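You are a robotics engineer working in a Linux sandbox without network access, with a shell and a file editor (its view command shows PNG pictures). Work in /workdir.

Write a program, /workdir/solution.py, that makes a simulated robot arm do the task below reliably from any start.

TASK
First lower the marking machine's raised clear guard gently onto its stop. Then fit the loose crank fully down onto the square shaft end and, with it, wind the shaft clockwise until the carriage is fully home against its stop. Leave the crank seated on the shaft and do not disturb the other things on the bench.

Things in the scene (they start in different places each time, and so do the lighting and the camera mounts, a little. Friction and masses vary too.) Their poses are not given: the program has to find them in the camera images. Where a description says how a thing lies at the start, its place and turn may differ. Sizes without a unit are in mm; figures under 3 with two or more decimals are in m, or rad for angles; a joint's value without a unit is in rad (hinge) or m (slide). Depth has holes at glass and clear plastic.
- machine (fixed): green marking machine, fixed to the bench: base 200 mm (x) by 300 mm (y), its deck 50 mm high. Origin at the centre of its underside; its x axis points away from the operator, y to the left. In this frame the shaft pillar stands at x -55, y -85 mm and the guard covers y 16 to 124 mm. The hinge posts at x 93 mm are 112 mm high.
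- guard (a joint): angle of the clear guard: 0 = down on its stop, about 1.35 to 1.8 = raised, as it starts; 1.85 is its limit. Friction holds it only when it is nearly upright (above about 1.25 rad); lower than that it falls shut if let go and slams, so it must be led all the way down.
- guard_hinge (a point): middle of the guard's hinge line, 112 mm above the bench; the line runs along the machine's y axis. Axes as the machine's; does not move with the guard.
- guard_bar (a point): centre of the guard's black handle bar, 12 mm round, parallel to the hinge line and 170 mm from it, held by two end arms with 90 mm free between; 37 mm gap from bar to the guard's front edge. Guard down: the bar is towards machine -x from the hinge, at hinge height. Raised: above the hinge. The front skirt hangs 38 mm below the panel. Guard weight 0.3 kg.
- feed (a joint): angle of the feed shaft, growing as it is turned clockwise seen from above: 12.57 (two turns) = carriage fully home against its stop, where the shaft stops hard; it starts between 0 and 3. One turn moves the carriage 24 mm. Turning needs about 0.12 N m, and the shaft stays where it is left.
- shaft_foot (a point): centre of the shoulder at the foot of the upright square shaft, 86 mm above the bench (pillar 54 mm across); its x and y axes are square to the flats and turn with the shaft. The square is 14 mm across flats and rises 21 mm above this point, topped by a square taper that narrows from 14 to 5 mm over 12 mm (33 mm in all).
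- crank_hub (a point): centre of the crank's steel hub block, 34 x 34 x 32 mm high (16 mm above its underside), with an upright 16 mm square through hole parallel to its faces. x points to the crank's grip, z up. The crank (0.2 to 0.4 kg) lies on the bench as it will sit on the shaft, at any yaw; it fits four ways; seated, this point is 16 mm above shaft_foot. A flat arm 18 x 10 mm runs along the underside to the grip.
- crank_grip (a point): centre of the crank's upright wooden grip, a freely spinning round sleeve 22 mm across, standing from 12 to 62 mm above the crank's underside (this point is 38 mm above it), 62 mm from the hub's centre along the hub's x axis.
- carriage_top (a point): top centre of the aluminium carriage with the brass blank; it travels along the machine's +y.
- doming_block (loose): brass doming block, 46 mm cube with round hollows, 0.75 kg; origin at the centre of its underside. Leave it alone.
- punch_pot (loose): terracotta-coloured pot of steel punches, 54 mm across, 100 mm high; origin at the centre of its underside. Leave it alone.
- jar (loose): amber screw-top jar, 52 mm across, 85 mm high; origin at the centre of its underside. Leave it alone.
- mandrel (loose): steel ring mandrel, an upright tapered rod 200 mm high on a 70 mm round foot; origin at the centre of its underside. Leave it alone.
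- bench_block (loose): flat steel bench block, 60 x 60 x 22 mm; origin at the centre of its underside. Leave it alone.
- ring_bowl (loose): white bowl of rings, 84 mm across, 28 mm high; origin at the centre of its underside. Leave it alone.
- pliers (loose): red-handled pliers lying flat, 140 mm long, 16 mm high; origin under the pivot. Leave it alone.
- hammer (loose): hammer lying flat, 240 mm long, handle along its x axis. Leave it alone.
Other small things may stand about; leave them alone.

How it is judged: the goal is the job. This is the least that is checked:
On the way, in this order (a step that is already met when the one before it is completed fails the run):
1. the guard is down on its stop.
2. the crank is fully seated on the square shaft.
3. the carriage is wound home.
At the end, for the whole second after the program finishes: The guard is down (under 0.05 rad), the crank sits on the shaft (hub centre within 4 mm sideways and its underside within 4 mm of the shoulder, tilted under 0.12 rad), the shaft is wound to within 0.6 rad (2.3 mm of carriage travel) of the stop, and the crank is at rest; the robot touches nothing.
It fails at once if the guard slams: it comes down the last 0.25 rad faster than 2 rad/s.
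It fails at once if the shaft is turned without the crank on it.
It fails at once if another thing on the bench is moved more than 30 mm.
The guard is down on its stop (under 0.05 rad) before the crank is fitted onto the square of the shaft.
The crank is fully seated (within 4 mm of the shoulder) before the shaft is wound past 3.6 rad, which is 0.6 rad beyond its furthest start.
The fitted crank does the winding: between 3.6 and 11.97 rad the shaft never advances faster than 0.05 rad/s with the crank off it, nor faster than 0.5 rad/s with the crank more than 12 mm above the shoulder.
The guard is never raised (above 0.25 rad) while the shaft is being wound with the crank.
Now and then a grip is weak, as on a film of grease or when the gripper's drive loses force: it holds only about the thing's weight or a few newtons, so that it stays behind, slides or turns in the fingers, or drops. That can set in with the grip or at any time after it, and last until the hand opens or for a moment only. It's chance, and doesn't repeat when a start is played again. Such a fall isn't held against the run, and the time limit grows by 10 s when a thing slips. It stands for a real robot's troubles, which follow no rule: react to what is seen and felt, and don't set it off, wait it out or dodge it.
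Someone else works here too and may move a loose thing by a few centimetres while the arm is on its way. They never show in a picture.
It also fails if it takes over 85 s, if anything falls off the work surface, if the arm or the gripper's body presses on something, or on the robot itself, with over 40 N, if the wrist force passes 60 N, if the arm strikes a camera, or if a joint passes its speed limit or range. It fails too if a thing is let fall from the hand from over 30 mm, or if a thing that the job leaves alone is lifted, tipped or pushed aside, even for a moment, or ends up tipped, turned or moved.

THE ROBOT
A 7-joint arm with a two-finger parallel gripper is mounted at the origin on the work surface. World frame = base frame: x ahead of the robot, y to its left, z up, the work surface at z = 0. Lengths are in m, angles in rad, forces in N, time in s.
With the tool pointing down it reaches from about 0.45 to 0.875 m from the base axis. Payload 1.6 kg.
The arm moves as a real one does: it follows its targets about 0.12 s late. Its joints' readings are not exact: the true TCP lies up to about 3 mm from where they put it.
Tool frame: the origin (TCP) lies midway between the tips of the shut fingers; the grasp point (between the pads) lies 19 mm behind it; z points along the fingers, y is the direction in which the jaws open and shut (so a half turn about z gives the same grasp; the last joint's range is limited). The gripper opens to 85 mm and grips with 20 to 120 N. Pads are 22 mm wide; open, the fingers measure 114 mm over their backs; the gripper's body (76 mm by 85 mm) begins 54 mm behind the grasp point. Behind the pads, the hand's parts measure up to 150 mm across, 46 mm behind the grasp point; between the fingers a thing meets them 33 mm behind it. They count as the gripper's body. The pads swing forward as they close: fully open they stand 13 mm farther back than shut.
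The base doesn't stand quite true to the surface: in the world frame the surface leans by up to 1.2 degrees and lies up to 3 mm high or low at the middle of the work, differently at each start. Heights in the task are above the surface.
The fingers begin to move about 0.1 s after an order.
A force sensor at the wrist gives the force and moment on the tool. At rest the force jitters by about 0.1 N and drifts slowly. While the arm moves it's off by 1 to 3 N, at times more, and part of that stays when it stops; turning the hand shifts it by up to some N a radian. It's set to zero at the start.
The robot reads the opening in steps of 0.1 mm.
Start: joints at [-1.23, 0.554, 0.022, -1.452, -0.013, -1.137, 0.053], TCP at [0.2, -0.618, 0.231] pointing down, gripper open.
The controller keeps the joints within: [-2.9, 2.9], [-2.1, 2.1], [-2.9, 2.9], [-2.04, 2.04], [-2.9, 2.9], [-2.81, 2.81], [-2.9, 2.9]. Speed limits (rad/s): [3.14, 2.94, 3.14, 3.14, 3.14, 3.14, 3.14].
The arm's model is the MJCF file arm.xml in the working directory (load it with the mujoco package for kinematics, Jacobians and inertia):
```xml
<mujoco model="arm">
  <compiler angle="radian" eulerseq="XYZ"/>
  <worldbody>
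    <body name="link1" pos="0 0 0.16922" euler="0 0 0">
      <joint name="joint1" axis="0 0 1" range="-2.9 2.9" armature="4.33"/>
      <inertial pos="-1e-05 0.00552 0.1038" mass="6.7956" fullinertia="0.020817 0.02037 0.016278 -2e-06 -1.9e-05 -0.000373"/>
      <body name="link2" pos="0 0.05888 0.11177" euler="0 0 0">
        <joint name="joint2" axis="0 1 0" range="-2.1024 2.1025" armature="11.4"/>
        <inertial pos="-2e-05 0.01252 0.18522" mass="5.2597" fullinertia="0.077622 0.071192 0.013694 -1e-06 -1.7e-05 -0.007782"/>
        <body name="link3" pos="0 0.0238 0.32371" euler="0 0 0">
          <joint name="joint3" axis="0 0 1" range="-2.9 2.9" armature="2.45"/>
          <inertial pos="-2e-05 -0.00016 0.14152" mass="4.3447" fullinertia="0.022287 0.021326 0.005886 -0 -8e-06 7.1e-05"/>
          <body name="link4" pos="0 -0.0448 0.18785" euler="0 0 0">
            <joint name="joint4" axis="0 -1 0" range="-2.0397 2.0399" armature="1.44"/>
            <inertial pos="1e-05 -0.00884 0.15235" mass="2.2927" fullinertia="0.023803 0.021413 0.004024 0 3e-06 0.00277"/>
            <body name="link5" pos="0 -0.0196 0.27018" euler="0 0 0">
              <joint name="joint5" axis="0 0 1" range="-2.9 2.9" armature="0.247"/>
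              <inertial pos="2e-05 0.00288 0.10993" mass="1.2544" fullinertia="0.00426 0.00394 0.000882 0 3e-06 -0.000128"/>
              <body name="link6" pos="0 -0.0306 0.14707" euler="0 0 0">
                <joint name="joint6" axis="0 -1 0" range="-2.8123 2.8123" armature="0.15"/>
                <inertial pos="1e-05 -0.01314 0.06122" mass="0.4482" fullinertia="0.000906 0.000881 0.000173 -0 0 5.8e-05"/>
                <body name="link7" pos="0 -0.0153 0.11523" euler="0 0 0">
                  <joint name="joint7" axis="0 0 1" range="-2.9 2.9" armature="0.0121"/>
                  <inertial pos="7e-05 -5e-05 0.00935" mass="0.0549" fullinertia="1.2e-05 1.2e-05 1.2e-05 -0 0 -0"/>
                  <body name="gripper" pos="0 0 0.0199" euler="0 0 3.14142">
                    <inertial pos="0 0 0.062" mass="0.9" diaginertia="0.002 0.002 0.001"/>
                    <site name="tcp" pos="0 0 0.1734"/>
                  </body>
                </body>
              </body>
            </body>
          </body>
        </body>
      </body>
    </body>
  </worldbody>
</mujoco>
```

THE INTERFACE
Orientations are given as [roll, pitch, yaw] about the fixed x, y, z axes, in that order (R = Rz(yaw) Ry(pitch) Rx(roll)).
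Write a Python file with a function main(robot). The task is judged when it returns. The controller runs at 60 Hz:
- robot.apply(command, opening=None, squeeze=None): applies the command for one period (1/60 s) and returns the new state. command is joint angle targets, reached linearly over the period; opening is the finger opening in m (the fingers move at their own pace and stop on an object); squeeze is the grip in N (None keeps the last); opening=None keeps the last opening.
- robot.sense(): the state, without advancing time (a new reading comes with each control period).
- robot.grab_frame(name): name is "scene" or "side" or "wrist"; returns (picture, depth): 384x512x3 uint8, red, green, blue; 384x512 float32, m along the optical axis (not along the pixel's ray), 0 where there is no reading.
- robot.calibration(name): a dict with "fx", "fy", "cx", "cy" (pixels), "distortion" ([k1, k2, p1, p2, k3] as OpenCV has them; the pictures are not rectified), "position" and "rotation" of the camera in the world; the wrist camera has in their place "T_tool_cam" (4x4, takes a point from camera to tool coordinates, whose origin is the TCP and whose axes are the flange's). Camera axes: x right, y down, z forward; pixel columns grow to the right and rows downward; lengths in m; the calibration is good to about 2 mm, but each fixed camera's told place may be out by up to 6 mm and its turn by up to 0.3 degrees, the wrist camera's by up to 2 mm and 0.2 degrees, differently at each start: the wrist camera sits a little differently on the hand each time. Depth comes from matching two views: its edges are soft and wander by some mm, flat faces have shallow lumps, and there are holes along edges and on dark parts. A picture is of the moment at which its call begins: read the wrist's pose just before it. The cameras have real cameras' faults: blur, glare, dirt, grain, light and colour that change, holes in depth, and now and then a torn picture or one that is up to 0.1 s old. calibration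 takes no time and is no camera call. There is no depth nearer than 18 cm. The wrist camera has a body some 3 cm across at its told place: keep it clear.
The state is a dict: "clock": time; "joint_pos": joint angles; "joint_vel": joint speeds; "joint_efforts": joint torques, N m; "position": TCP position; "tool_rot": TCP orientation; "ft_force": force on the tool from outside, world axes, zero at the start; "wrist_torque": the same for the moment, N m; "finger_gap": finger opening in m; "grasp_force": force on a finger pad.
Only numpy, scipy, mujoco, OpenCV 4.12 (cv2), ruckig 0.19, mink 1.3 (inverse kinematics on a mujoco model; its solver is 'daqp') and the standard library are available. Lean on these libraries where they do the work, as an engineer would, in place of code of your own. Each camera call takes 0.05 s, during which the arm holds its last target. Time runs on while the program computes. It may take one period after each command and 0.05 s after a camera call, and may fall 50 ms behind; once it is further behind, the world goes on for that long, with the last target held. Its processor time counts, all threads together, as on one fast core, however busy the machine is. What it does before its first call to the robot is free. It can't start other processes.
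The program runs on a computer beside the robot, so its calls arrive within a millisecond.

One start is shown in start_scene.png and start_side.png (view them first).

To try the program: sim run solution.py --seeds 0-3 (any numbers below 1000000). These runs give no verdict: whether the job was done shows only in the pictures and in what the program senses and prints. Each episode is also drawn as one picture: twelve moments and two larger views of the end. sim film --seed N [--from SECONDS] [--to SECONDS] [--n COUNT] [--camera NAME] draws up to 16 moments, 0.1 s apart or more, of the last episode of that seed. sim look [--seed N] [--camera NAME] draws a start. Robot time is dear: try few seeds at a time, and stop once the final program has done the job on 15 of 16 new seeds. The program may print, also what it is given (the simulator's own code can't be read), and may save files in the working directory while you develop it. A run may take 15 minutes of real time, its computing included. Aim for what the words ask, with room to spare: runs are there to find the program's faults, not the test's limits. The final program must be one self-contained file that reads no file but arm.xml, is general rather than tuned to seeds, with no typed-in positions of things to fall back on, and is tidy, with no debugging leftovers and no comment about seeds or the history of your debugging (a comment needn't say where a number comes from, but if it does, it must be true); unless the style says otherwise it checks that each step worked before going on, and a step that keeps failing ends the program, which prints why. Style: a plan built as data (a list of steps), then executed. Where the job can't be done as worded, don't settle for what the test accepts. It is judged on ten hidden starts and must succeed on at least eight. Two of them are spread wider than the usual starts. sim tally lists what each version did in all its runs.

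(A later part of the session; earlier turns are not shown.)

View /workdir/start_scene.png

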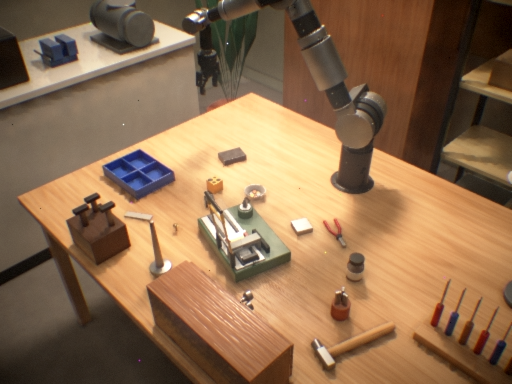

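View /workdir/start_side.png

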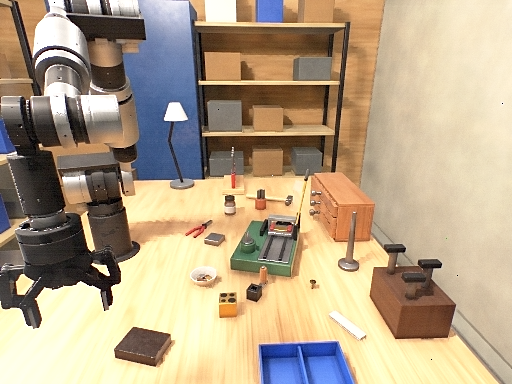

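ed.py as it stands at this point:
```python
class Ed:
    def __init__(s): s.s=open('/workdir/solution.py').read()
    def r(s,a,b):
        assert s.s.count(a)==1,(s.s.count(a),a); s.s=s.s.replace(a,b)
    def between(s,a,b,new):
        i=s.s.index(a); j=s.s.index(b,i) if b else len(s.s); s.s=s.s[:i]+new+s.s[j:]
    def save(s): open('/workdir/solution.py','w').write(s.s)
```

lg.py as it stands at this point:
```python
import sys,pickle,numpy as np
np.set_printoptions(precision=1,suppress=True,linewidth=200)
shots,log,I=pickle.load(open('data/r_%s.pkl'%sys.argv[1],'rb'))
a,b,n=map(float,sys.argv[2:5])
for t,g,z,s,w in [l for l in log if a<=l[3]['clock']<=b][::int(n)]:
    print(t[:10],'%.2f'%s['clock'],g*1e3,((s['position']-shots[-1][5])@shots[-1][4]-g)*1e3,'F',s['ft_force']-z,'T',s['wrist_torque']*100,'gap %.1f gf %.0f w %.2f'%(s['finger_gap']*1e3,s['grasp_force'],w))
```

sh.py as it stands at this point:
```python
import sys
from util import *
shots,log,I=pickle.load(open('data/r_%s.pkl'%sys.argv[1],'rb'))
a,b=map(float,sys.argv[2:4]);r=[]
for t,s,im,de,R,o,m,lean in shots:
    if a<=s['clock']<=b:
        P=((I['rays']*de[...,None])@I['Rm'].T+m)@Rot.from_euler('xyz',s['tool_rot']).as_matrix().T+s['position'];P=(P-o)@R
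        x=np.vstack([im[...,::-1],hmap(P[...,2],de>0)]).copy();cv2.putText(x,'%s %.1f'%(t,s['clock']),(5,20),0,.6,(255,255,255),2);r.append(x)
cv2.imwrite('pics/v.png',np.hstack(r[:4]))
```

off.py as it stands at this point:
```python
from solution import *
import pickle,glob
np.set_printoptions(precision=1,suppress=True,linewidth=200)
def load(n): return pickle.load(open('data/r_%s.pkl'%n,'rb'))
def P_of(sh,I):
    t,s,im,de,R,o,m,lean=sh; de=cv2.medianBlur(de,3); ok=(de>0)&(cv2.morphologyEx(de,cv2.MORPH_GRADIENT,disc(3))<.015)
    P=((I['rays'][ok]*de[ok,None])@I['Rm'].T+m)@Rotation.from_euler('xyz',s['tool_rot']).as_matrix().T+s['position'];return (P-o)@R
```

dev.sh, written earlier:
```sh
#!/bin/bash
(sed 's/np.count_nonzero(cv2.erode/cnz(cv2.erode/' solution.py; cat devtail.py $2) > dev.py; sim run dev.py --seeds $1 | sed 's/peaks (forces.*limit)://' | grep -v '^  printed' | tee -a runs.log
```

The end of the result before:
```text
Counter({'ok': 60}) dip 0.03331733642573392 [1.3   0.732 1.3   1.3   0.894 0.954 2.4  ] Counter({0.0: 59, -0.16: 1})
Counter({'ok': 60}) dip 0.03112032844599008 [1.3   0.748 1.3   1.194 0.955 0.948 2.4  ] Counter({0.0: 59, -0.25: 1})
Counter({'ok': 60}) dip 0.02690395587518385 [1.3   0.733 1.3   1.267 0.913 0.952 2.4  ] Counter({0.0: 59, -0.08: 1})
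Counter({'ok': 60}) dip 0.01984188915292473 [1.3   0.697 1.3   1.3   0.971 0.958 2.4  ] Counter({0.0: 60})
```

```bash
cd /workdir; python3 - <<'E'
from ed import Ed
e=Ed()
e.r('''    def swing(self''','''    def sag(self, position, axes):
        """How far the middle of a swing to a pose would hang below the straight line."""
        goal = self.joints_for(position, axes)
        if goal is None:
            return 0.0
        self.kinematics.update((self.joints + goal) / 2)
        middle = self.kinematics.get_transform_frame_to_world("tcp", "site").translation()
        return max(0.0, (self.target[2] + position[2]) / 2 - (middle - self.bench_origin) @ self.bench_axes[:, 2])

    def swing(self''')
e.r('''.max(initial=0.0) + margin
''','''.max(initial=0.0) + margin + arm.sag(tcp, axes)
''')
e.save()
E
./dev.sh 3; ./dev.sh 10-18
```

```text
seed 3: ran (51.08 s, 0.14 s of it while the program computed)
   {'wrist_N': 15.34, 'joint_speed': 0.73}; upsets: ['crank was moved 25 mm at 17.3 s']
    Done: the guard is down, the crank is seated and the carriage is home.
    survey@4.8 F5  | lower_guard@13.9 F17 a=-0.025 | check_guard_down@14.8 F2 a=-0.002 | measure_shaft@18.3 F3  | inspect_crank@21.1 F4  | check_grip_found@21.1 F0 lean=0.0 clr=17 rs=0.516 | grip_hub@24.6 F18  | lift_crank@25.2 F6  | check_crank_in_hand@25.4 F3 px=[2] | carry_crank@27.0 F5  | check_crank_in_hand@27.1 F3 px=[1] | fit_crank@30.5 F11 off=[ 0.1  0.1 -0.3] | stand_back@32.4 F12  | check_crank_seated@32.7 F1 d=[ 1.5  0.9 -0.5] | grip_sleeve@36.1 F3  | wind@47.8 F14 w=11.59 past=0.16 | stand_back@49.4 F6  | check_crank_seated@49.7 F2 d=[ 1.7  0.4 -0.6]
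    data/r_17305831.pkl
seed 3 drawn, picture: /workdir/pics/film_22_3.png
1 run
seed 10: ran (50.71 s, 0.19 s of it while the program computed)
   {'wrist_N': 14.88, 'joint_speed': 0.73}
    Done: the guard is down, the crank is seated and the carriage is home.
    survey@4.8 F4  | lower_guard@13.3 F16 a=0.038 | check_guard_down@14.2 F2 a=0.002 | measure_shaft@17.6 F3  | inspect_crank@19.6 F5  | check_grip_found@19.6 F0 lean=0.0 clr=106 rs=0.532 | grip_hub@23.1 F15  | lift_crank@23.8 F4  | check_crank_in_hand@23.9 F3 px=[16] | carry_crank@26.0 F6  | check_crank_in_hand@26.2 F3 px=[19] | fit_crank@29.6 F7 off=[ 0.1 -0.  -0.7] | stand_back@31.3 F7  | check_crank_seated@31.6 F1 d=[ 0.4  0.9 -0.6] | grip_sleeve@34.9 F3  | wind@47.4 F13 w=12.50 past=0.18 | stand_back@49.0 F5  | check_crank_seated@49.3 F1 d=[ 0.8  0.1 -0.6]
    data/r_17369346.pkl
seed 11: stopped at 23.32 s: the force at the wrist passed 60 N (23.32 s, 0.12 s of it while the program computed)
   {'wrist_N': 60.28, 'joint_speed': 0.73}
    Could not lift the crank: the crank does not come up with the hand.
    survey@4.8 F5  | lower_guard@13.6 F17 a=0.005 | check_guard_down@14.5 F2 a=-0.015 | measure_shaft@18.0 F4  | inspect_crank@19.2 F4  | check_grip_found@19.2 F0 lean=0.0 clr=22 rs=0.484 | grip_hub@22.7 F25  | lift_crank@23.2 F89  | put_crank_back@23.3 F72 
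    data/r_17336711.pkl
seed 12: ran (50.78 s, 0.19 s of it while the program computed)
   {'wrist_N': 17.21, 'joint_speed': 0.73}
    Done: the guard is down, the crank is seated and the carriage is home.
    survey@4.8 F5  | lower_guard@14.4 F19 a=-0.030 | check_guard_down@15.2 F2 a=-0.007 | measure_shaft@18.7 F3  | inspect_crank@20.1 F5  | check_grip_found@20.1 F0 lean=0.0 clr=18 rs=0.492 | grip_hub@23.6 F16  | lift_crank@24.3 F5  | check_crank_in_hand@24.4 F4 px=[4] | carry_crank@26.2 F7  | check_crank_in_hand@26.4 F3 px=[1] | fit_crank@29.7 F8 off=[ 0.  -0.  -0.3] | stand_back@31.6 F9  | check_crank_seated@31.9 F1 d=[ 1.1  0.1 -0.7] | grip_sleeve@35.3 F3  | wind@47.5 F15 w=12.19 past=0.17 | stand_back@49.0 F10  | check_crank_seated@49.4 F1 d=[ 1.8  0.4 -0.6]
    data/r_17367871.pkl
seed 13: ran (61.29 s, 0.21 s of it while the program computed)
   {'wrist_N': 15.45, 'joint_speed': 0.73}; upsets: ['crank was moved 32 mm at 17.9 s']
    Could not choose a grip: the hub cannot be gripped as the crank lies.
    Done: the guard is down, the crank is seated and the carriage is home.
    survey@4.8 F5  | lower_guard@14.0 F17 a=-0.025 | check_guard_down@14.9 F2 a=0.003 | measure_shaft@18.4 F4  | inspect_crank@21.2 F4  | check_grip_found@21.2 F0 lean=0.0 clr=0 rs=0.525 | stand_crank_free@33.0 F18  | inspect_crank@34.3 F4  | check_grip_found@34.3 F0 lean=0.0 clr=31 rs=0.525 | grip_hub@37.8 F16  | lift_crank@38.5 F5  | check_crank_in_hand@38.6 F3 px=[22] | carry_crank@40.4 F5  | check_crank_in_hand@40.6 F3 px=[191] | fit_crank@43.6 F6 off=[1.2 0.3 1.7] | stand_back@45.3 F6  | check_crank_seated@45.6 F1 d=[ 0.4  0.4 -0.6] | grip_sleeve@49.0 F4  | wind@57.9 F15 w=9.98 past=0.13 | stand_back@59.5 F11  | check_crank_seated@59.9 F2 d=[ 1.1  0.1 -0.7]
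    data/r_17382918.pkl
seed 14: ran (60.47 s, 0.27 s of it while the program computed)
   {'wrist_N': 15.65, 'joint_speed': 0.73}
    Could not grip the hub: the grip on the hub is weak.
    Could not grip the hub: the grip on the hub is weak.
    Done: the guard is down, the crank is seated and the carriage is home.
    survey@4.8 F4  | lower_guard@14.4 F17 a=-0.028 | check_guard_down@15.2 F2 a=0.001 | measure_shaft@18.8 F3  | inspect_crank@20.8 F4  | check_grip_found@20.8 F0 lean=0.0 clr=26 rs=0.563 | grip_hub@24.4 F18  | back_off@25.6 F3  | inspect_crank@26.4 F2  | check_grip_found@26.4 F0 lean=0.0 clr=26 rs=0.563 | grip_hub@29.9 F19  | back_off@31.1 F3  | inspect_crank@31.9 F2  | check_grip_found@31.9 F0 lean=0.0 clr=26 rs=0.563 | grip_hub@35.4 F15  | lift_crank@36.0 F5  | check_crank_in_hand@36.2 F3 px=[11] | carry_crank@37.9 F6  | check_crank_in_hand@38.0 F3 px=[6] | fit_crank@41.4 F8 off=[ 0.  -0.1 -0.3] | stand_back@43.4 F8  | check_crank_seated@43.7 F1 d=[ 1.5  0.3 -0.6] | grip_sleeve@47.1 F3  | wind@57.1 F13 w=11.22 past=0.16 | stand_back@58.7 F6  | check_crank_seated@59.0 F2 d=[ 1.3  0.5 -0.6]
    data/r_17414721.pkl
seed 15: ran (54.63 s, 0.23 s of it while the program computed)
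   {'wrist_N': 16.13, 'joint_speed': 0.73}
    Done: the guard is down, the crank is seated and the carriage is home.
    survey@4.8 F5  | lower_guard@14.2 F19 a=-0.007 | check_guard_down@15.0 F2 a=-0.007 | measure_shaft@18.5 F4  | inspect_crank@20.2 F3  | check_grip_found@20.2 F0 lean=0.0 clr=49 rs=0.507 | grip_hub@26.5 F15  | lift_crank@27.1 F5  | check_crank_in_hand@27.2 F3 px=[0] | carry_crank@29.0 F7  | check_crank_in_hand@29.1 F4 px=[0] | fit_crank@32.7 F10 off=[-0.7 -1.  -1.6] | stand_back@35.2 F11  | check_crank_seated@35.5 F1 d=[ 1.2  0.8 -0.3] | grip_sleeve@38.8 F3  | wind@51.3 F15 w=12.47 past=0.18 | stand_back@52.9 F11  | check_crank_seated@53.2 F2 d=[ 1.1 -0.1 -0.5]
    data/r_17439585.pkl
seed 16: ran (66.56 s, 0.21 s of it while the program computed)
   {'wrist_N': 15.15, 'joint_speed': 0.73}; upsets: ['crank was moved 20 mm at 20.1 s']
    Could not choose a grip: the hub cannot be gripped as the crank lies.
    Done: the guard is down, the crank is seated and the carriage is home.
    survey@4.8 F6  | lower_guard@14.2 F17 a=-0.008 | check_guard_down@15.0 F2 a=-0.007 | measure_shaft@18.5 F4  | inspect_crank@21.1 F4  | check_grip_found@21.1 F0 lean=0.0 clr=4 rs=0.521 | stand_crank_free@33.4 F24  | inspect_crank@35.0 F3  | check_grip_found@35.0 F0 lean=0.0 clr=28 rs=0.521 | grip_hub@38.5 F16  | lift_crank@39.2 F6  | check_crank_in_hand@39.3 F4 px=[95] | carry_crank@41.1 F7  | check_crank_in_hand@41.3 F5 px=[75] | fit_crank@44.6 F8 off=[ 0.1 -0.  -0.1] | stand_back@46.8 F8  | check_crank_seated@47.0 F1 d=[ 1.9 -0.3 -0.5] | grip_sleeve@50.4 F4  | wind@63.2 F15 w=12.89 past=0.20 | stand_back@64.8 F11  | check_crank_seated@65.1 F1 d=[ 0.9  0.1 -0.4]
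    data/r_17464964.pkl
seed 17: ran (52.48 s, 0.16 s of it while the program computed)
   {'wrist_N': 16.17, 'joint_speed': 0.73}
    Done: the guard is down, the crank is seated and the carriage is home.
    survey@4.8 F5  | lower_guard@14.3 F18 a=-0.035 | check_guard_down@15.1 F2 a=-0.002 | measure_shaft@18.7 F3  | inspect_crank@21.4 F3  | check_grip_found@21.4 F0 lean=0.0 clr=30 rs=0.539 | grip_hub@25.0 F18  | lift_crank@25.7 F6  | check_crank_in_hand@25.8 F3 px=[3] | carry_crank@27.4 F6  | check_crank_in_hand@27.5 F3 px=[10] | fit_crank@30.9 F10 off=[ 0.  -0.1 -0.5] | stand_back@33.5 F10  | check_crank_seated@33.8 F1 d=[ 1.8  0.5 -0.5] | grip_sleeve@37.3 F3  | wind@49.2 F16 w=11.79 past=0.22 | stand_back@50.8 F11  | check_crank_seated@51.1 F1 d=[ 0.8  0.4 -0.5]
    data/r_17460789.pkl
seed 18: ran (55.58 s, 0.29 s of it while the program computed)
   {'wrist_N': 18.23, 'joint_speed': 0.73}; upsets: ['crank was moved 35 mm at 19.8 s']
    Could not grip the hub: the grip on the hub is weak.
    Done: the guard is down, the crank is seated and the carriage is home.
    survey@4.8 F5  | lower_guard@14.6 F19 a=-0.014 | check_guard_down@15.4 F2 a=-0.005 | measure_shaft@18.9 F3  | inspect_crank@21.3 F9  | check_grip_found@21.3 F0 lean=0.0 clr=27 rs=0.496 | grip_hub@25.0 F21  | back_off@26.2 F3  | inspect_crank@27.1 F2  | check_grip_found@27.1 F0 lean=0.0 clr=27 rs=0.496 | grip_hub@30.8 F21  | lift_crank@31.4 F5  | check_crank_in_hand@31.6 F3 px=[30] | carry_crank@33.4 F8  | check_crank_in_hand@33.5 F5 px=[12] | fit_crank@36.9 F10 off=[ 0.1  0.1 -0.1] | stand_back@39.0 F10  | check_crank_seated@39.3 F1 d=[ 1.3  0.6 -0.5] | grip_sleeve@42.6 F4  | wind@52.2 F15 w=11.15 past=0.13 | stand_back@53.9 F10  | check_crank_seated@54.1 F2 d=[ 1.2  0.3 -0.6]
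    data/r_17495073.pkl
seed 10 drawn, picture: /workdir/pics/film_31_10.png
seed 11 drawn, picture: /workdir/pics/film_31_11.png
seed 12 drawn, picture: /workdir/pics/film_31_12.png
seed 13 drawn, picture: /workdir/pics/film_31_13.png
seed 14 drawn, picture: /workdir/pics/film_31_14.png
seed 15 drawn, picture: /workdir/pics/film_31_15.png
seed 16 drawn, picture: /workdir/pics/film_31_16.png
seed 17 drawn, picture: /workdir/pics/film_31_17.png
seed 18 drawn, picture: /workdir/pics/film_31_18.png
9 run
```

```bash
cd /workdir; python3 lg.py 17336711 22.55 24 2; echo; python3 lg.py 17382918 38.4 44 9; echo; python3 lg.py 17414721 23.8 24.5 3;echo;  python3 lg.py 17414721 29.3 30 3; echo; python3 lg.py 17439585 30 32.9 10;  python3 lg.py 17369346 11.9 12.6 4; python3 sh.py 17382918 20 39; cp pics/v.png pics/va.png;  python3 sh.py 17464964 19 36
```

View /workdir/pics/va.png

View /workdir/pics/v.png

```text
grip_hub 22.55 [ 478.1 -269.8    3.2] [ 0.3 -0.4  0.4] F [-0.8  0.5 12.1] T [ 7.6 30.  -0.7] gap 32.4 gf 98 w 0.00
grip_hub 22.58 [ 478.1 -269.8    3.2] [ 0.3 -0.4  0.4] F [-0.8  0.2 10.9] T [ 2.5 25.8 -0.7] gap 32.4 gf 98 w 0.00
grip_hub 22.62 [ 478.1 -269.8    3.2] [ 0.2 -0.4  0.4] F [-0.8  0.3 10.8] T [ 4.7 24.6 -0.4] gap 32.4 gf 98 w 0.00
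grip_hub 22.65 [ 478.1 -269.8    3.2] [ 0.2 -0.4  0.4] F [-0.7  0.3 11. ] T [ 5.7 24.5 -0.5] gap 32.4 gf 98 w 0.00
grip_hub 22.68 [ 478.1 -269.8    3.2] [ 0.2 -0.4  0.4] F [-0.7  0.3 10.9] T [ 3.3 26.2 -0.4] gap 32.4 gf 98 w 0.00
lift_crank 22.72 [ 478.1 -269.8    3.2] [ 0.2 -0.4  0.4] F [-0.8  0.5 10.8] T [ 3.7 25.5 -0.5] gap 32.4 gf 98 w 0.00
lift_crank 22.75 [ 478.1 -269.8    3.4] [ 0.3 -0.4  0.3] F [-0.6  0.4 10.8] T [ 4.4 25.2 -0.7] gap 32.4 gf 98 w 0.00
lift_crank 22.78 [ 478.1 -269.8    3.9] [ 0.3 -0.4 -0.3] F [-0.7  0.4 10.9] T [ 4.5 25.2 -0.5] gap 32.4 gf 98 w 0.00
lift_crank 22.82 [ 478.1 -269.8    5.1] [ 0.3 -0.4 -1.5] F [-0.2 -0.1  7.4] T [-0.7  8.7  2.6] gap 32.4 gf 100 w 0.00
lift_crank 22.85 [ 478.1 -269.8    7.3] [ 0.3 -0.4 -3.6] F [ 0.2 -0.1  6.5] T [-7.5  9.   2.1] gap 32.4 gf 100 w 0.00
lift_crank 22.88 [ 478.1 -269.8   10.4] [ 0.1 -0.4 -6.8] F [ 0.4  0.2 -3.2] T [-0.6 -5.8 -0.8] gap 33.2 gf 51 w 0.00
lift_crank 22.92 [ 478.1 -269.8   14.4] [ -0.3   0.  -10.4] F [ 0.8 -0.5 -2.8] T [-4.  -9.8 -0.5] gap 33.5 gf 28 w 0.00
lift_crank 22.95 [ 478.1 -269.8   14.3] [-1.1  0.5 -9.3] F [ 0.4  0.7 -2.3] T [ 0.3 -0.3 -1.1] gap 33.6 gf 23 w 0.00
lift_crank 22.98 [ 478.1 -269.8   13.8] [-1.8  0.8 -6.8] F [-0.1  1.4 -1.6] T [ 3.6  1.3 -1.2] gap 33.6 gf 21 w 0.00
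lift_crank 23.02 [ 478.  -269.8   12.4] [-1.9  0.6 -3.2] F [-1.5  1.  -2.6] T [3.5 9.7 0.1] gap 32.0 gf 105 w 0.00
lift_crank 23.05 [ 478.  -269.8   10.2] [-1.5  0.2  0.9] F [-1.2  0.5 -2.4] T [-2.1  2.8  0.2] gap 32.0 gf 106 w 0.00
lift_crank 23.08 [ 477.9 -269.8    7.7] [-0.9 -0.3  4.5] F [ 0.4 -0.6 -1.9] T [-9.  -3.1 -1. ] gap 32.0 gf 106 w 0.00
lift_crank 23.12 [ 477.9 -269.8    5.2] [-0.5 -0.4  7. ] F [-0.2 -0.3 -2.8] T [-6.5  3.1 -0.6] gap 32.0 gf 106 w 0.00
lift_crank 23.15 [ 477.8 -269.8    3.3] [ 0.  -0.5  8.3] F [-0.1  0.3 -1.9] T [-1.8  0.9 -0.7] gap 32.0 gf 106 w 0.00
lift_crank 23.18 [ 477.8 -269.8    2.3] [ 0.8 -0.6  8. ] F [-1.   0.  -2.6] T [-4.6  1.8 -0.2] gap 32.0 gf 106 w 0.00
lift_crank 23.22 [ 477.8 -269.8    2. ] [ 1.5 -0.4  6.3] F [-0.  -1.  -1.5] T [-2.1 -0.5  0.8] gap 32.0 gf 106 w 0.00
lift_crank 23.25 [ 477.8 -269.8    2. ] [ 1.6 -0.3  5.7] F [-5.7 11.3 87.7] T [221.7 136.2  -9.4] gap 32.0 gf 117 w 0.00
put_crank_ 23.28 [ 477.8 -269.8    2. ] [ 1.6 -0.4  5.8] F [-4.5 14.9 61.3] T [267.3 110.9  -2.9] gap 32.0 gf 114 w 0.00

lift_crank 38.40 [ 515.5 -376.1   55.8] [-0.1 -1.  -5.2] F [-0.2 -0.9 -1.9] T [-1.1  0.2  1.3] gap 32.4 gf 99 w 0.00
check_cran 38.55 [ 515.5 -376.1   56. ] [ 0.1 -1.   1.3] F [ 0.1 -0.2 -2.4] T [-1.8  1.7  1.2] gap 32.4 gf 99 w 0.00
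carry_cran 38.75 [ 515.5 -376.1   57.1] [-0.3 -0.3 -1. ] F [ 0.2 -0.1 -2.1] T [-0.9  1.8  2.1] gap 32.4 gf 99 w 0.00
carry_cran 38.90 [ 515.5 -376.1   78.9] [ -1.4   0.4 -20.4] F [ 0.7 -0.1 -3.8] T [-0.2  1.2  1.6] gap 33.4 gf 40 w 0.00
carry_cran 39.05 [ 515.5 -376.1  125.9] [ -1.7   0.6 -39.4] F [ 0.6  0.3 -4. ] T [0.2 1.8 2. ] gap 32.2 gf 105 w 0.00
carry_cran 39.20 [ 515.5 -376.1  163.6] [  0.3  -0.1 -27.8] F [-1.   0.5 -1.3] T [0.  0.9 1.9] gap 32.2 gf 105 w 0.00
carry_cran 39.35 [ 515.5 -376.1  172. ] [ 1.4 -0.6 -2.9] F [ 0.3  0.4 -1.7] T [0.1 0.5 1.2] gap 32.2 gf 105 w 0.00
carry_cran 39.50 [ 515.5 -376.1  172. ] [0.2 0.1 0.6] F [-0.7 -0.4 -2.6] T [-2.7  5.3  1.7] gap 32.2 gf 105 w 0.00
carry_cran 39.65 [ 515.5 -376.1  172. ] [ 3.  11.  -1.4] F [-0.7 -1.7 -3.7] T [-19.2   6.5   1.4] gap 32.2 gf 105 w 0.00
carry_cran 39.80 [ 515.5 -376.1  172. ] [15.6 55.6 -1.2] F [-1.1 -1.7 -1.9] T [-20.1   2.    1.7] gap 32.2 gf 105 w 0.00
carry_cran 39.95 [ 515.5 -376.1  172. ] [ 30.  137.2   0.9] F [ 0.4 -0.4 -1. ] T [-8.7 -7.2  1.9] gap 32.2 gf 105 w 0.00
carry_cran 40.10 [ 515.5 -376.1  172. ] [ 31.2 232.8   2.8] F [ 0.7  0.8 -3. ] T [14.7 -4.5  2.2] gap 32.2 gf 105 w 0.00
carry_cran 40.25 [ 515.5 -376.1  172. ] [ 20.8 302.3   3.5] F [ 0.   3.4 -3.4] T [18.7  2.1  2.3] gap 32.2 gf 105 w 0.00
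carry_cran 40.40 [ 515.5 -376.1  172. ] [ 12.3 334.1   3.3] F [-0.   2.1 -2.3] T [15.6  5.7  1.7] gap 32.2 gf 105 w 0.00
check_cran 40.55 [526.1 -39.6 175.4] [ 0.3  1.1 -0.5] F [ 0.1 -0.6 -2.3] T [-2.8  1.9  2.5] gap 32.2 gf 105 w 0.00
fit_crank 40.75 [526.1 -39.6 175.4] [ 0.1  0.3 -0.6] F [ 0.1  0.2 -0.4] T [-1.3  1.3  1.7] gap 32.2 gf 105 w 0.00
fit_crank 40.90 [526.1 -39.6 168.3] [ 0.1 -0.4  6.3] F [0.2 0.  0.3] T [0.6 1.4 2.8] gap 32.2 gf 105 w 0.00
fit_crank 41.05 [526.1 -39.6 147.3] [ 0.9 -0.3 17.9] F [ 0.6 -0.3  0.2] T [-0.5  0.2  1.5] gap 32.2 gf 105 w 0.00
fit_crank 41.20 [526.1 -39.6 131.3] [-0.3 -0.3 11.3] F [-0.1 -0.5 -0.6] T [-0.6  1.6  1.9] gap 32.2 gf 105 w 0.00
fit_crank 41.35 [526.1 -39.6 128.8] [-1.1 -0.5  0.1] F [-0.6 -0.1 -0.8] T [-0.6  2.5  3.2] gap 32.2 gf 105 w 0.00
fit_crank 41.50 [526.1 -39.6 126.1] [ 0.1 -0.2  1.9] F [-0.2 -0.1 -0.2] T [-1.   0.8  3.1] gap 32.2 gf 105 w 0.00
fit_crank 41.65 [526.1 -39.6 123.4] [0.4 0.1 2.9] F [-0.4  0.2 -0.5] T [-0.1  2.4  3.1] gap 32.2 gf 105 w 0.00
fit_crank 41.80 [526.1 -39.6 120.7] [ 0.1 -0.   2.4] F [ 0.  -0.1  0.1] T [-1.1  1.7  2. ] gap 32.2 gf 105 w 0.00
fit_crank 41.95 [526.1 -39.6 118.1] [ 0.  -0.1  2.1] F [0.5 0.5 0.3] T [-0.8  1.4  1.6] gap 32.2 gf 105 w 0.00
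fit_crank 42.10 [526.1 -39.6 115.4] [ 0.  -0.1  2.1] F [0.2 0.3 0.2] T [-0.  -4.8  2.2] gap 32.2 gf 105 w 0.00
fit_crank 42.25 [526.1 -39.6 112.8] [ 0.7 -0.1  2.3] F [2.5 0.5 0.9] T [  3.7 -38.2   2.4] gap 32.2 gf 105 w 0.00
fit_crank 42.40 [526.3 -39.5 110.4] [ 0.9 -0.1  2.2] F [3.2 0.5 0.9] T [  7.7 -64.7   3.1] gap 32.2 gf 106 w 0.00
fit_crank 42.55 [526.7 -39.5 107.8] [ 0.5 -0.1  2.2] F [3.8 0.8 0.6] T [  8.4 -76.1   4. ] gap 32.2 gf 106 w 0.00
fit_crank 42.70 [527.  -39.4 105.3] [ 0.2 -0.1  2.1] F [3.6 0.7 0.8] T [  7.9 -75.1   3.6] gap 32.2 gf 106 w 0.00
fit_crank 42.85 [527.3 -39.4 102.8] [-0.1 -0.1  1.9] F [3.5 0.7 0.6] T [  7.5 -69.8   3.7] gap 32.2 gf 106 w 0.00
fit_crank 43.00 [527.6 -39.3 100.2] [-0.4 -0.1  1.9] F [3.  0.5 0.8] T [  6.3 -58.    2.6] gap 32.2 gf 106 w 0.00
fit_crank 43.15 [527.7 -39.3  97.7] [-0.5 -0.1  1.8] F [2.3 0.7 0.1] T [  5.1 -44.4   3.5] gap 32.2 gf 106 w 0.00
fit_crank 43.30 [527.8 -39.2  95.2] [-0.6 -0.1  1.7] F [1.5 0.5 0.2] T [  3.  -29.4   2.5] gap 32.2 gf 106 w 0.00
fit_crank 43.45 [527.8 -39.2  94.4] [-0.6 -0.1  0.5] F [ 1.1  0.3 -0.1] T [  1.8 -21.    2.1] gap 32.2 gf 106 w 0.00
fit_crank 43.60 [527.8 -39.2  93.5] [-0.5 -0.1  0.6] F [-0.6  0.4  6.2] T [2.6 5.7 2.2] gap 32.2 gf 106 w 0.00
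stand_back 43.75 [527.8 -39.2  94.2] [-0.4 -0.  -0.1] F [-0.3  0.5 -0.2] T [4.5 5.2 2.4] gap 33.6 gf 25 w 0.00
stand_back 43.90 [527.8 -39.2  94.2] [-0.4 -0.1 -0.1] F [-0.1  0.   2.3] T [ 0.5 -0.1  2.7] gap 48.2 gf 0 w 0.00

grip_hub 23.80 [ 482.1 -379.9    6.3] [-0.3 -0.   0.2] F [-0.5 -0.2 -0.1] T [0.3 1.3 0.9] gap 48.0 gf 0 w 0.00
grip_hub 23.85 [ 482.1 -379.9    6.3] [-0.3 -0.  -0.1] F [-0.3 -0.2 -0.1] T [0.6 1.1 0. ] gap 48.0 gf 0 w 0.00
grip_hub 23.90 [ 482.1 -379.9    6.3] [-0.2 -0.1 -0.1] F [-0.1 -0.3  0.1] T [-0.2  0.   0.2] gap 48.0 gf 0 w 0.00
grip_hub 23.95 [ 482.1 -379.9    6.3] [-0.2 -0.1 -0.1] F [-0.5 -0.4  0. ] T [0.1 1.  0.3] gap 46.6 gf 0 w 0.00
grip_hub 24.00 [ 482.1 -379.9    6.3] [-0.2 -0.1 -0.1] F [-0.4 -0.5 -0.1] T [-0.3  1.   0.1] gap 39.8 gf 0 w 0.00
grip_hub 24.05 [ 482.1 -379.9    6.3] [-0.1 -0.1 -0. ] F [ 0.4 -0.2 -0. ] T [ 5.3 -4.  -4.2] gap 33.6 gf 20 w 0.00
grip_hub 24.10 [ 482.1 -379.9    6.3] [-0.1 -0.2 -0.1] F [1.  1.4 8. ] T [ 31.1 -18.3   1.2] gap 33.6 gf 22 w 0.00
grip_hub 24.15 [ 482.1 -379.9    6.3] [-0.1 -0.2 -0.1] F [0.6 0.7 6.8] T [19.4 -9.6  0.4] gap 33.6 gf 21 w 0.00
grip_hub 24.20 [ 482.1 -379.9    6.3] [ 0.1 -0.3  0.2] F [-0.  -0.   4.5] T [ 3.9 -3.3 -0.9] gap 32.5 gf 100 w 0.00
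grip_hub 24.25 [ 482.1 -379.9    6.3] [ 0.1 -0.3  0.2] F [-0.   0.1  4. ] T [ 4.  -1.8  0.2] gap 32.4 gf 100 w 0.00
grip_hub 24.30 [ 482.1 -379.9    6.3] [ 0.1 -0.3  0.2] F [ 0.6 -1.4 -2.3] T [ -8.6 -12.6   0.4] gap 32.8 gf 76 w 0.00
grip_hub 24.35 [ 482.1 -379.9    6.3] [-0.1 -0.1  0.1] F [-0.  -0.7 -1.9] T [-5.4 -4.1  0.9] gap 33.6 gf 23 w 0.00
back_off 24.40 [ 482.1 -379.9    6.3] [-0.1 -0.1  0.1] F [-0.1 -0.3 -1.7] T [-2.6 -3.6  0.9] gap 33.6 gf 19 w 0.00
back_off 24.45 [ 482.1 -379.9    6.3] [-0.1 -0.1  0. ] F [-0.1 -0.3 -1.7] T [-3.1 -3.6  0.5] gap 33.8 gf 19 w 0.00
back_off 24.50 [ 482.1 -379.9    6.3] [-0.1 -0.1  0.1] F [-0.3 -0.2  0.1] T [-0.9  0.3  0.5] gap 37.3 gf 0 w 0.00

grip_hub 29.30 [ 482.8 -379.8    6.3] [-0.3 -0.   0.2] F [-0.2 -0.3 -0.2] T [-0.2  1.2  1.2] gap 48.0 gf 0 w 0.00
grip_hub 29.35 [ 482.8 -379.8    6.3] [-0.3 -0.  -0.1] F [-0.3  0.   0.2] T [-0.1  1.6 -0.5] gap 48.0 gf 0 w 0.00
grip_hub 29.40 [ 482.8 -379.8    6.3] [-0.2 -0.  -0.1] F [-0.3  0.   0.3] T [ 0.2 -0.1  0.2] gap 48.0 gf 0 w 0.00
grip_hub 29.45 [ 482.8 -379.8    6.3] [-0.2 -0.  -0.1] F [-0.3 -0.3  0.1] T [-0.   0.7  0.4] gap 46.6 gf 0 w 0.00
grip_hub 29.50 [ 482.8 -379.8    6.3] [-0.2 -0.  -0.1] F [-0.5 -0.  -0.1] T [-0.  -0.5 -0.1] gap 39.8 gf 0 w 0.00
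grip_hub 29.55 [ 482.8 -379.8    6.3] [-0.1 -0.1 -0. ] F [-0.7  1.1  1. ] T [26.1  6.9 -3.7] gap 33.6 gf 21 w 0.00
grip_hub 29.60 [ 482.8 -379.8    6.3] [-0.  -0.1 -0.1] F [0.4 1.9 8.2] T [38.9 -6.9  1.6] gap 33.6 gf 22 w 0.00
grip_hub 29.65 [ 482.8 -379.8    6.3] [-0.  -0.1 -0.1] F [0.2 1.3 7.3] T [25.5 -8.2  0.4] gap 33.6 gf 22 w 0.00
grip_hub 29.70 [ 482.8 -379.8    6.3] [ 0.2 -0.3  0.2] F [-0.2  0.1  5.2] T [ 1.7 -0.5 -0.6] gap 32.5 gf 101 w 0.00
grip_hub 29.75 [ 482.8 -379.8    6.3] [ 0.2 -0.3  0.2] F [-0.1 -0.1  4.4] T [-3.6  1.5 -0.6] gap 32.5 gf 101 w 0.00
grip_hub 29.80 [ 482.8 -379.8    6.3] [ 0.2 -0.3  0.2] F [ 0.6 -1.  -2.1] T [-10.8 -11.1   1. ] gap 32.9 gf 77 w 0.00
grip_hub 29.85 [ 482.8 -379.8    6.3] [ 0.1 -0.   0. ] F [-0.1 -0.5 -0.7] T [-8.3 -0.3 -0. ] gap 33.8 gf 17 w 0.00
back_off 29.90 [ 482.8 -379.8    6.3] [ 0.1 -0.   0. ] F [-0.5 -0.4 -0.7] T [-6.8  1.   0.8] gap 33.8 gf 12 w 0.00
back_off 29.95 [ 482.8 -379.8    6.3] [ 0.1 -0.   0. ] F [-0.3 -0.4 -0.8] T [-6.9  1.   0.4] gap 33.8 gf 12 w 0.00
back_off 30.00 [ 482.8 -379.8    6.3] [ 0.1 -0.   0. ] F [-0.5  0.  -0. ] T [0.6 0.8 0.6] gap 37.4 gf 0 w 0.00

fit_crank 30.00 [503.7 -36.5 125.5] [-0.3 -0.1  1. ] F [0.2 0.4 0.1] T [ 0.3 -1.5  0.8] gap 32.4 gf 99 w 0.00
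fit_crank 30.17 [503.7 -36.5 122.5] [0.4 0.3 2.8] F [0.2 0.5 0.1] T [ 0.8 -1.1  0.2] gap 32.4 gf 99 w 0.00
fit_crank 30.33 [503.7 -36.5 119.6] [0.2 0.3 2.4] F [0.5 0.3 0.1] T [-0.1  0.1  0.8] gap 32.4 gf 99 w 0.00
fit_crank 30.50 [503.7 -36.5 116.6] [0.1 0.2 2.1] F [-0.1  0.4 -0.4] T [ 0.3 -0.9  0.2] gap 32.4 gf 99 w 0.00
fit_crank 30.67 [503.7 -36.5 113.6] [0.1 0.2 2. ] F [-0.  -0.2  0.2] T [ 0.7 -0.8  0.4] gap 32.4 gf 99 w 0.00
fit_crank 30.83 [503.7 -36.5 110.6] [0.  0.2 2. ] F [-0.4 -0.6  0.2] T [-11.2   8.8   0.7] gap 32.4 gf 99 w 0.00
fit_crank 31.00 [503.6 -36.6 108.1] [-0.4 -0.3  1.7] F [-2.  -2.2  1.5] T [-44.5  45.7   0.6] gap 32.4 gf 100 w 0.00
fit_crank 31.17 [503.4 -36.8 105.3] [-0.4 -0.3  1.8] F [-2.6 -2.2  0.6] T [-55.3  44.4  -0.1] gap 32.4 gf 100 w 0.00
fit_crank 31.33 [503.2 -37.  102.4] [-0.1 -0.2  1.9] F [-2.4 -2.8  0.9] T [-56.6  47.2  -1. ] gap 32.4 gf 100 w 0.00
fit_crank 31.50 [503.  -37.2  99.6] [ 0.1 -0.   2. ] F [-1.8 -2.4  0.3] T [-48.7  39.9   0.2] gap 32.4 gf 100 w 0.00
fit_crank 31.67 [502.9 -37.4  96.8] [0.2 0.1 2. ] F [-1.4 -1.5  0.3] T [-35.7  29.7  -0.4] gap 32.4 gf 100 w 0.00
fit_crank 31.83 [502.9 -37.4  93.9] [0.3 0.  2.1] F [-0.5 -0.6  0.7] T [-24.6  20.9   0.4] gap 32.4 gf 100 w 0.00
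fit_crank 32.00 [502.9 -37.4  92.7] [0.2 0.  0.7] F [-0.4 -0.2 -0. ] T [-11.5   8.8   0.8] gap 32.4 gf 100 w 0.00
fit_crank 32.17 [502.9 -37.4  91.7] [0.2 0.  0.8] F [-0.1 -0.2  0.2] T [-8.3  7.   0.6] gap 32.4 gf 100 w 0.00
fit_crank 32.33 [502.9 -37.4  90.8] [0.2 0.  0.8] F [0.3 0.2 0.1] T [-2.2  2.3  1.6] gap 32.4 gf 100 w 0.00
fit_crank 32.50 [502.9 -37.4  89.8] [ 0.1 -0.   0.8] F [0.4 0.2 0.2] T [ 0.5 -0.2  0.3] gap 32.4 gf 100 w 0.00
fit_crank 32.67 [502.9 -37.4  88.8] [ 0.1 -0.1  0.7] F [ 0.   0.3 -0.2] T [ 1.  -0.6  1. ] gap 32.4 gf 100 w 0.00
stand_back 32.83 [502.9 -37.4  89.3] [ 0.1 -0.1 -0. ] F [-1.3  1.4 13.5] T [ 8.8 35.4 -2.3] gap 32.4 gf 101 w 0.00
lower_guar 11.90 [532.4  59.  107.9] [ 0.9 -0.6  3.1] F [ 5.5 -0.5  0.3] T [  -5.8 -131.8  -23.6] gap 10.8 gf 29 w 0.00
lower_guar 11.97 [532.5  59.  106.5] [ 0.8 -0.6  2.6] F [ 6.2 -0.7  0.5] T [  -9.1 -131.9  -24.3] gap 10.8 gf 29 w 0.00
lower_guar 12.03 [532.5  59.  105.3] [ 0.8 -0.6  2.2] F [ 6.  -0.6  0.1] T [ -12.9 -128.5  -25. ] gap 10.8 gf 29 w 0.00
lower_guar 12.10 [532.6  59.  104.3] [ 0.7 -0.6  1.9] F [ 5.7 -1.1  0.5] T [ -15.3 -125.1  -23.9] gap 10.8 gf 29 w 0.00
lower_guar 12.17 [532.6  59.  103.4] [ 0.6 -0.6  1.6] F [ 5.6 -1.5  0.9] T [ -19.  -125.3  -24.7] gap 10.8 gf 29 w 0.00
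lower_guar 12.23 [532.7  59.  102.7] [ 0.5 -0.5  1.3] F [ 5.3 -2.   0.7] T [ -23.1 -121.4  -24.1] gap 10.8 gf 29 w 0.00
lower_guar 12.30 [532.8  59.  102. ] [ 0.4 -0.5  1.3] F [ 3.5 -1.4  9. ] T [-16.8 -85.  -24.1] gap 10.8 gf 30 w 0.00
lower_guar 12.37 [533.2  58.5 103.8] [-0.  -0.  -0.6] F [ 3.1  1.1 13.8] T [ 28.1 -68.4 -24.1] gap 10.8 gf 31 w 0.00
lower_guar 12.43 [533.2  58.5 103.8] [-0.2 -0.  -0.7] F [ 3.6 -0.5  2.8] T [  0.  -62.5  -4.4] gap 12.2 gf 2 w 0.00
lower_guar 12.50 [533.2  58.5 103.8] [-1.7  0.1 -0.9] F [-0.3 -0.1 -0. ] T [-0.2  1.1 -0.1] gap 21.7 gf 0 w 0.00
lower_guar 12.57 [533.2  58.5 103.8] [-1.8  0.1 -0.9] F [-0.1 -0.1  0. ] T [-1.  -0.3 -1.3] gap 29.6 gf 0 w 0.00
```

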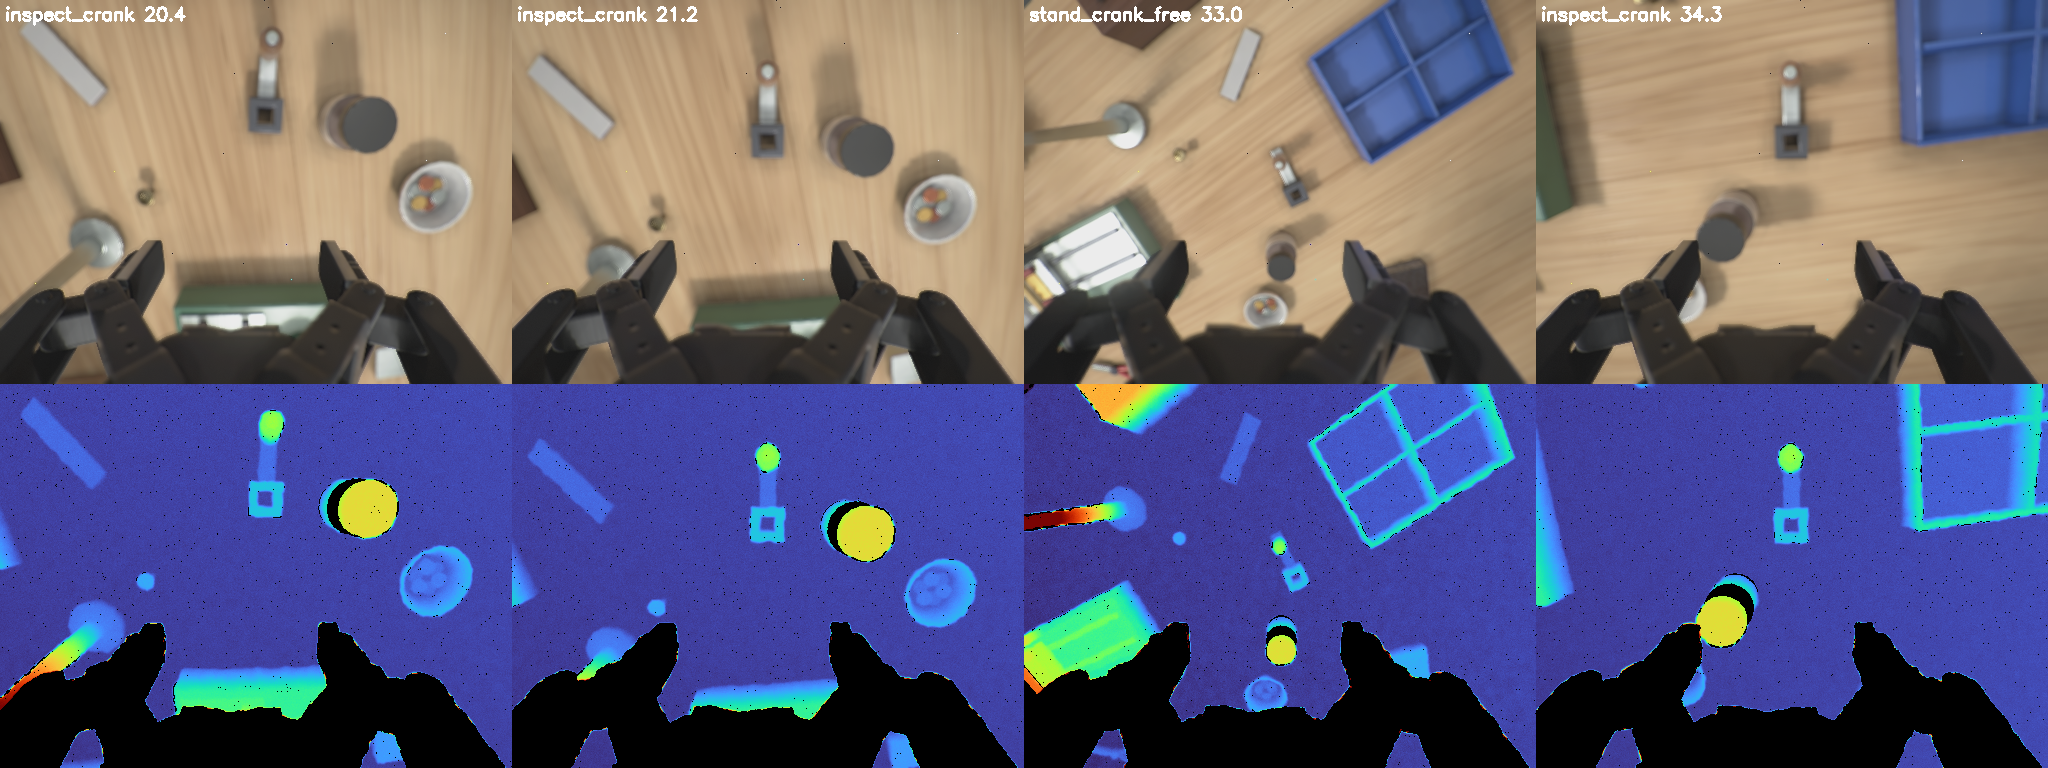

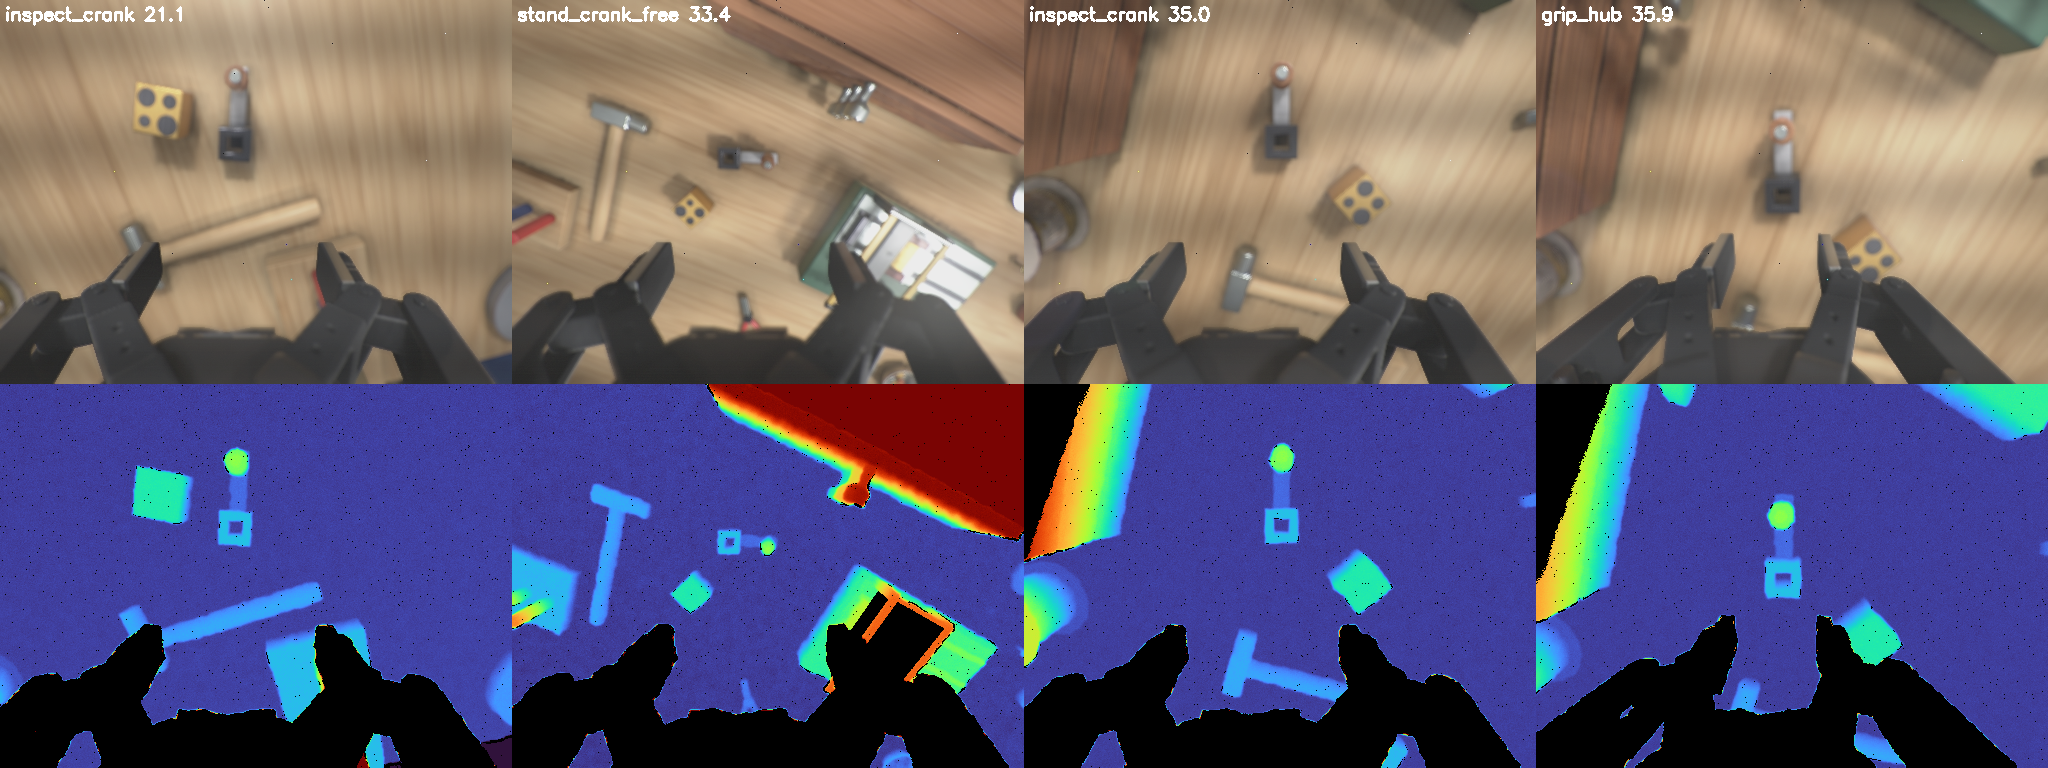

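```bash
cd /workdir; python3 - <<'E'
from off import *
for n in (16939174,16937959,16951678,16992945,17014410,17035906,17382918,17464964):
    shots,log,I=load(n)
    cs=[(sh[1]['clock'],locate_crank(P_of(sh,I),None)) for sh in shots if sh[0]=='inspect_crank']
    for (t0,c0),(t1,c1) in zip(cs,cs[1:]):
        L=[l[3] for l in log if t0<l[3]['clock']<t1 and l[3]['grasp_force']>50]
        if L: print(n,'hand dyaw %.2f crank dyaw %.2f'%(wrap(L[-1]['tool_rot'][2]-L[0]['tool_rot'][2]),wrap(c1.yaw-c0.yaw)),'move in crank frame',(L[-1]['position']-L[0]['position'])@c0.axes*1e3)
E
```

```text
16939174 hand dyaw 0.73 crank dyaw 2.17 move in crank frame [  16.7 -115.5   -1.4]
16939174 hand dyaw -1.59 crank dyaw 2.43 move in crank frame [-94.5 -95.   -0.6]
16939174 hand dyaw 2.42 crank dyaw -1.66 move in crank frame [  -8.6 -132.2    2.1]
16937959 hand dyaw -0.07 crank dyaw -3.11 move in crank frame [  30.1 -114.6    1.4]
16951678 hand dyaw 0.75 crank dyaw -1.73 move in crank frame [-146.6  124.5    3.1]
16951678 hand dyaw 2.36 crank dyaw 0.13 move in crank frame [ 2.3 93.9  0.3]
16992945 hand dyaw -0.78 crank dyaw 2.08 move in crank frame [-106.  -205.3   -2.3]
17014410 hand dyaw -1.85 crank dyaw 3.11 move in crank frame [-175.5 -106.2    3.2]
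17035906 hand dyaw 0.14 crank dyaw -2.91 move in crank frame [ -7.9 138.    1.5]
17035906 hand dyaw 1.24 crank dyaw 1.85 move in crank frame [760.8 511.3   1.5]
17382918 hand dyaw 1.22 crank dyaw 1.67 move in crank frame [-11.7  65.2  -0.1]
17464964 hand dyaw 2.32 crank dyaw 0.71 move in crank frame [  1.6 219.8   0.4]
```

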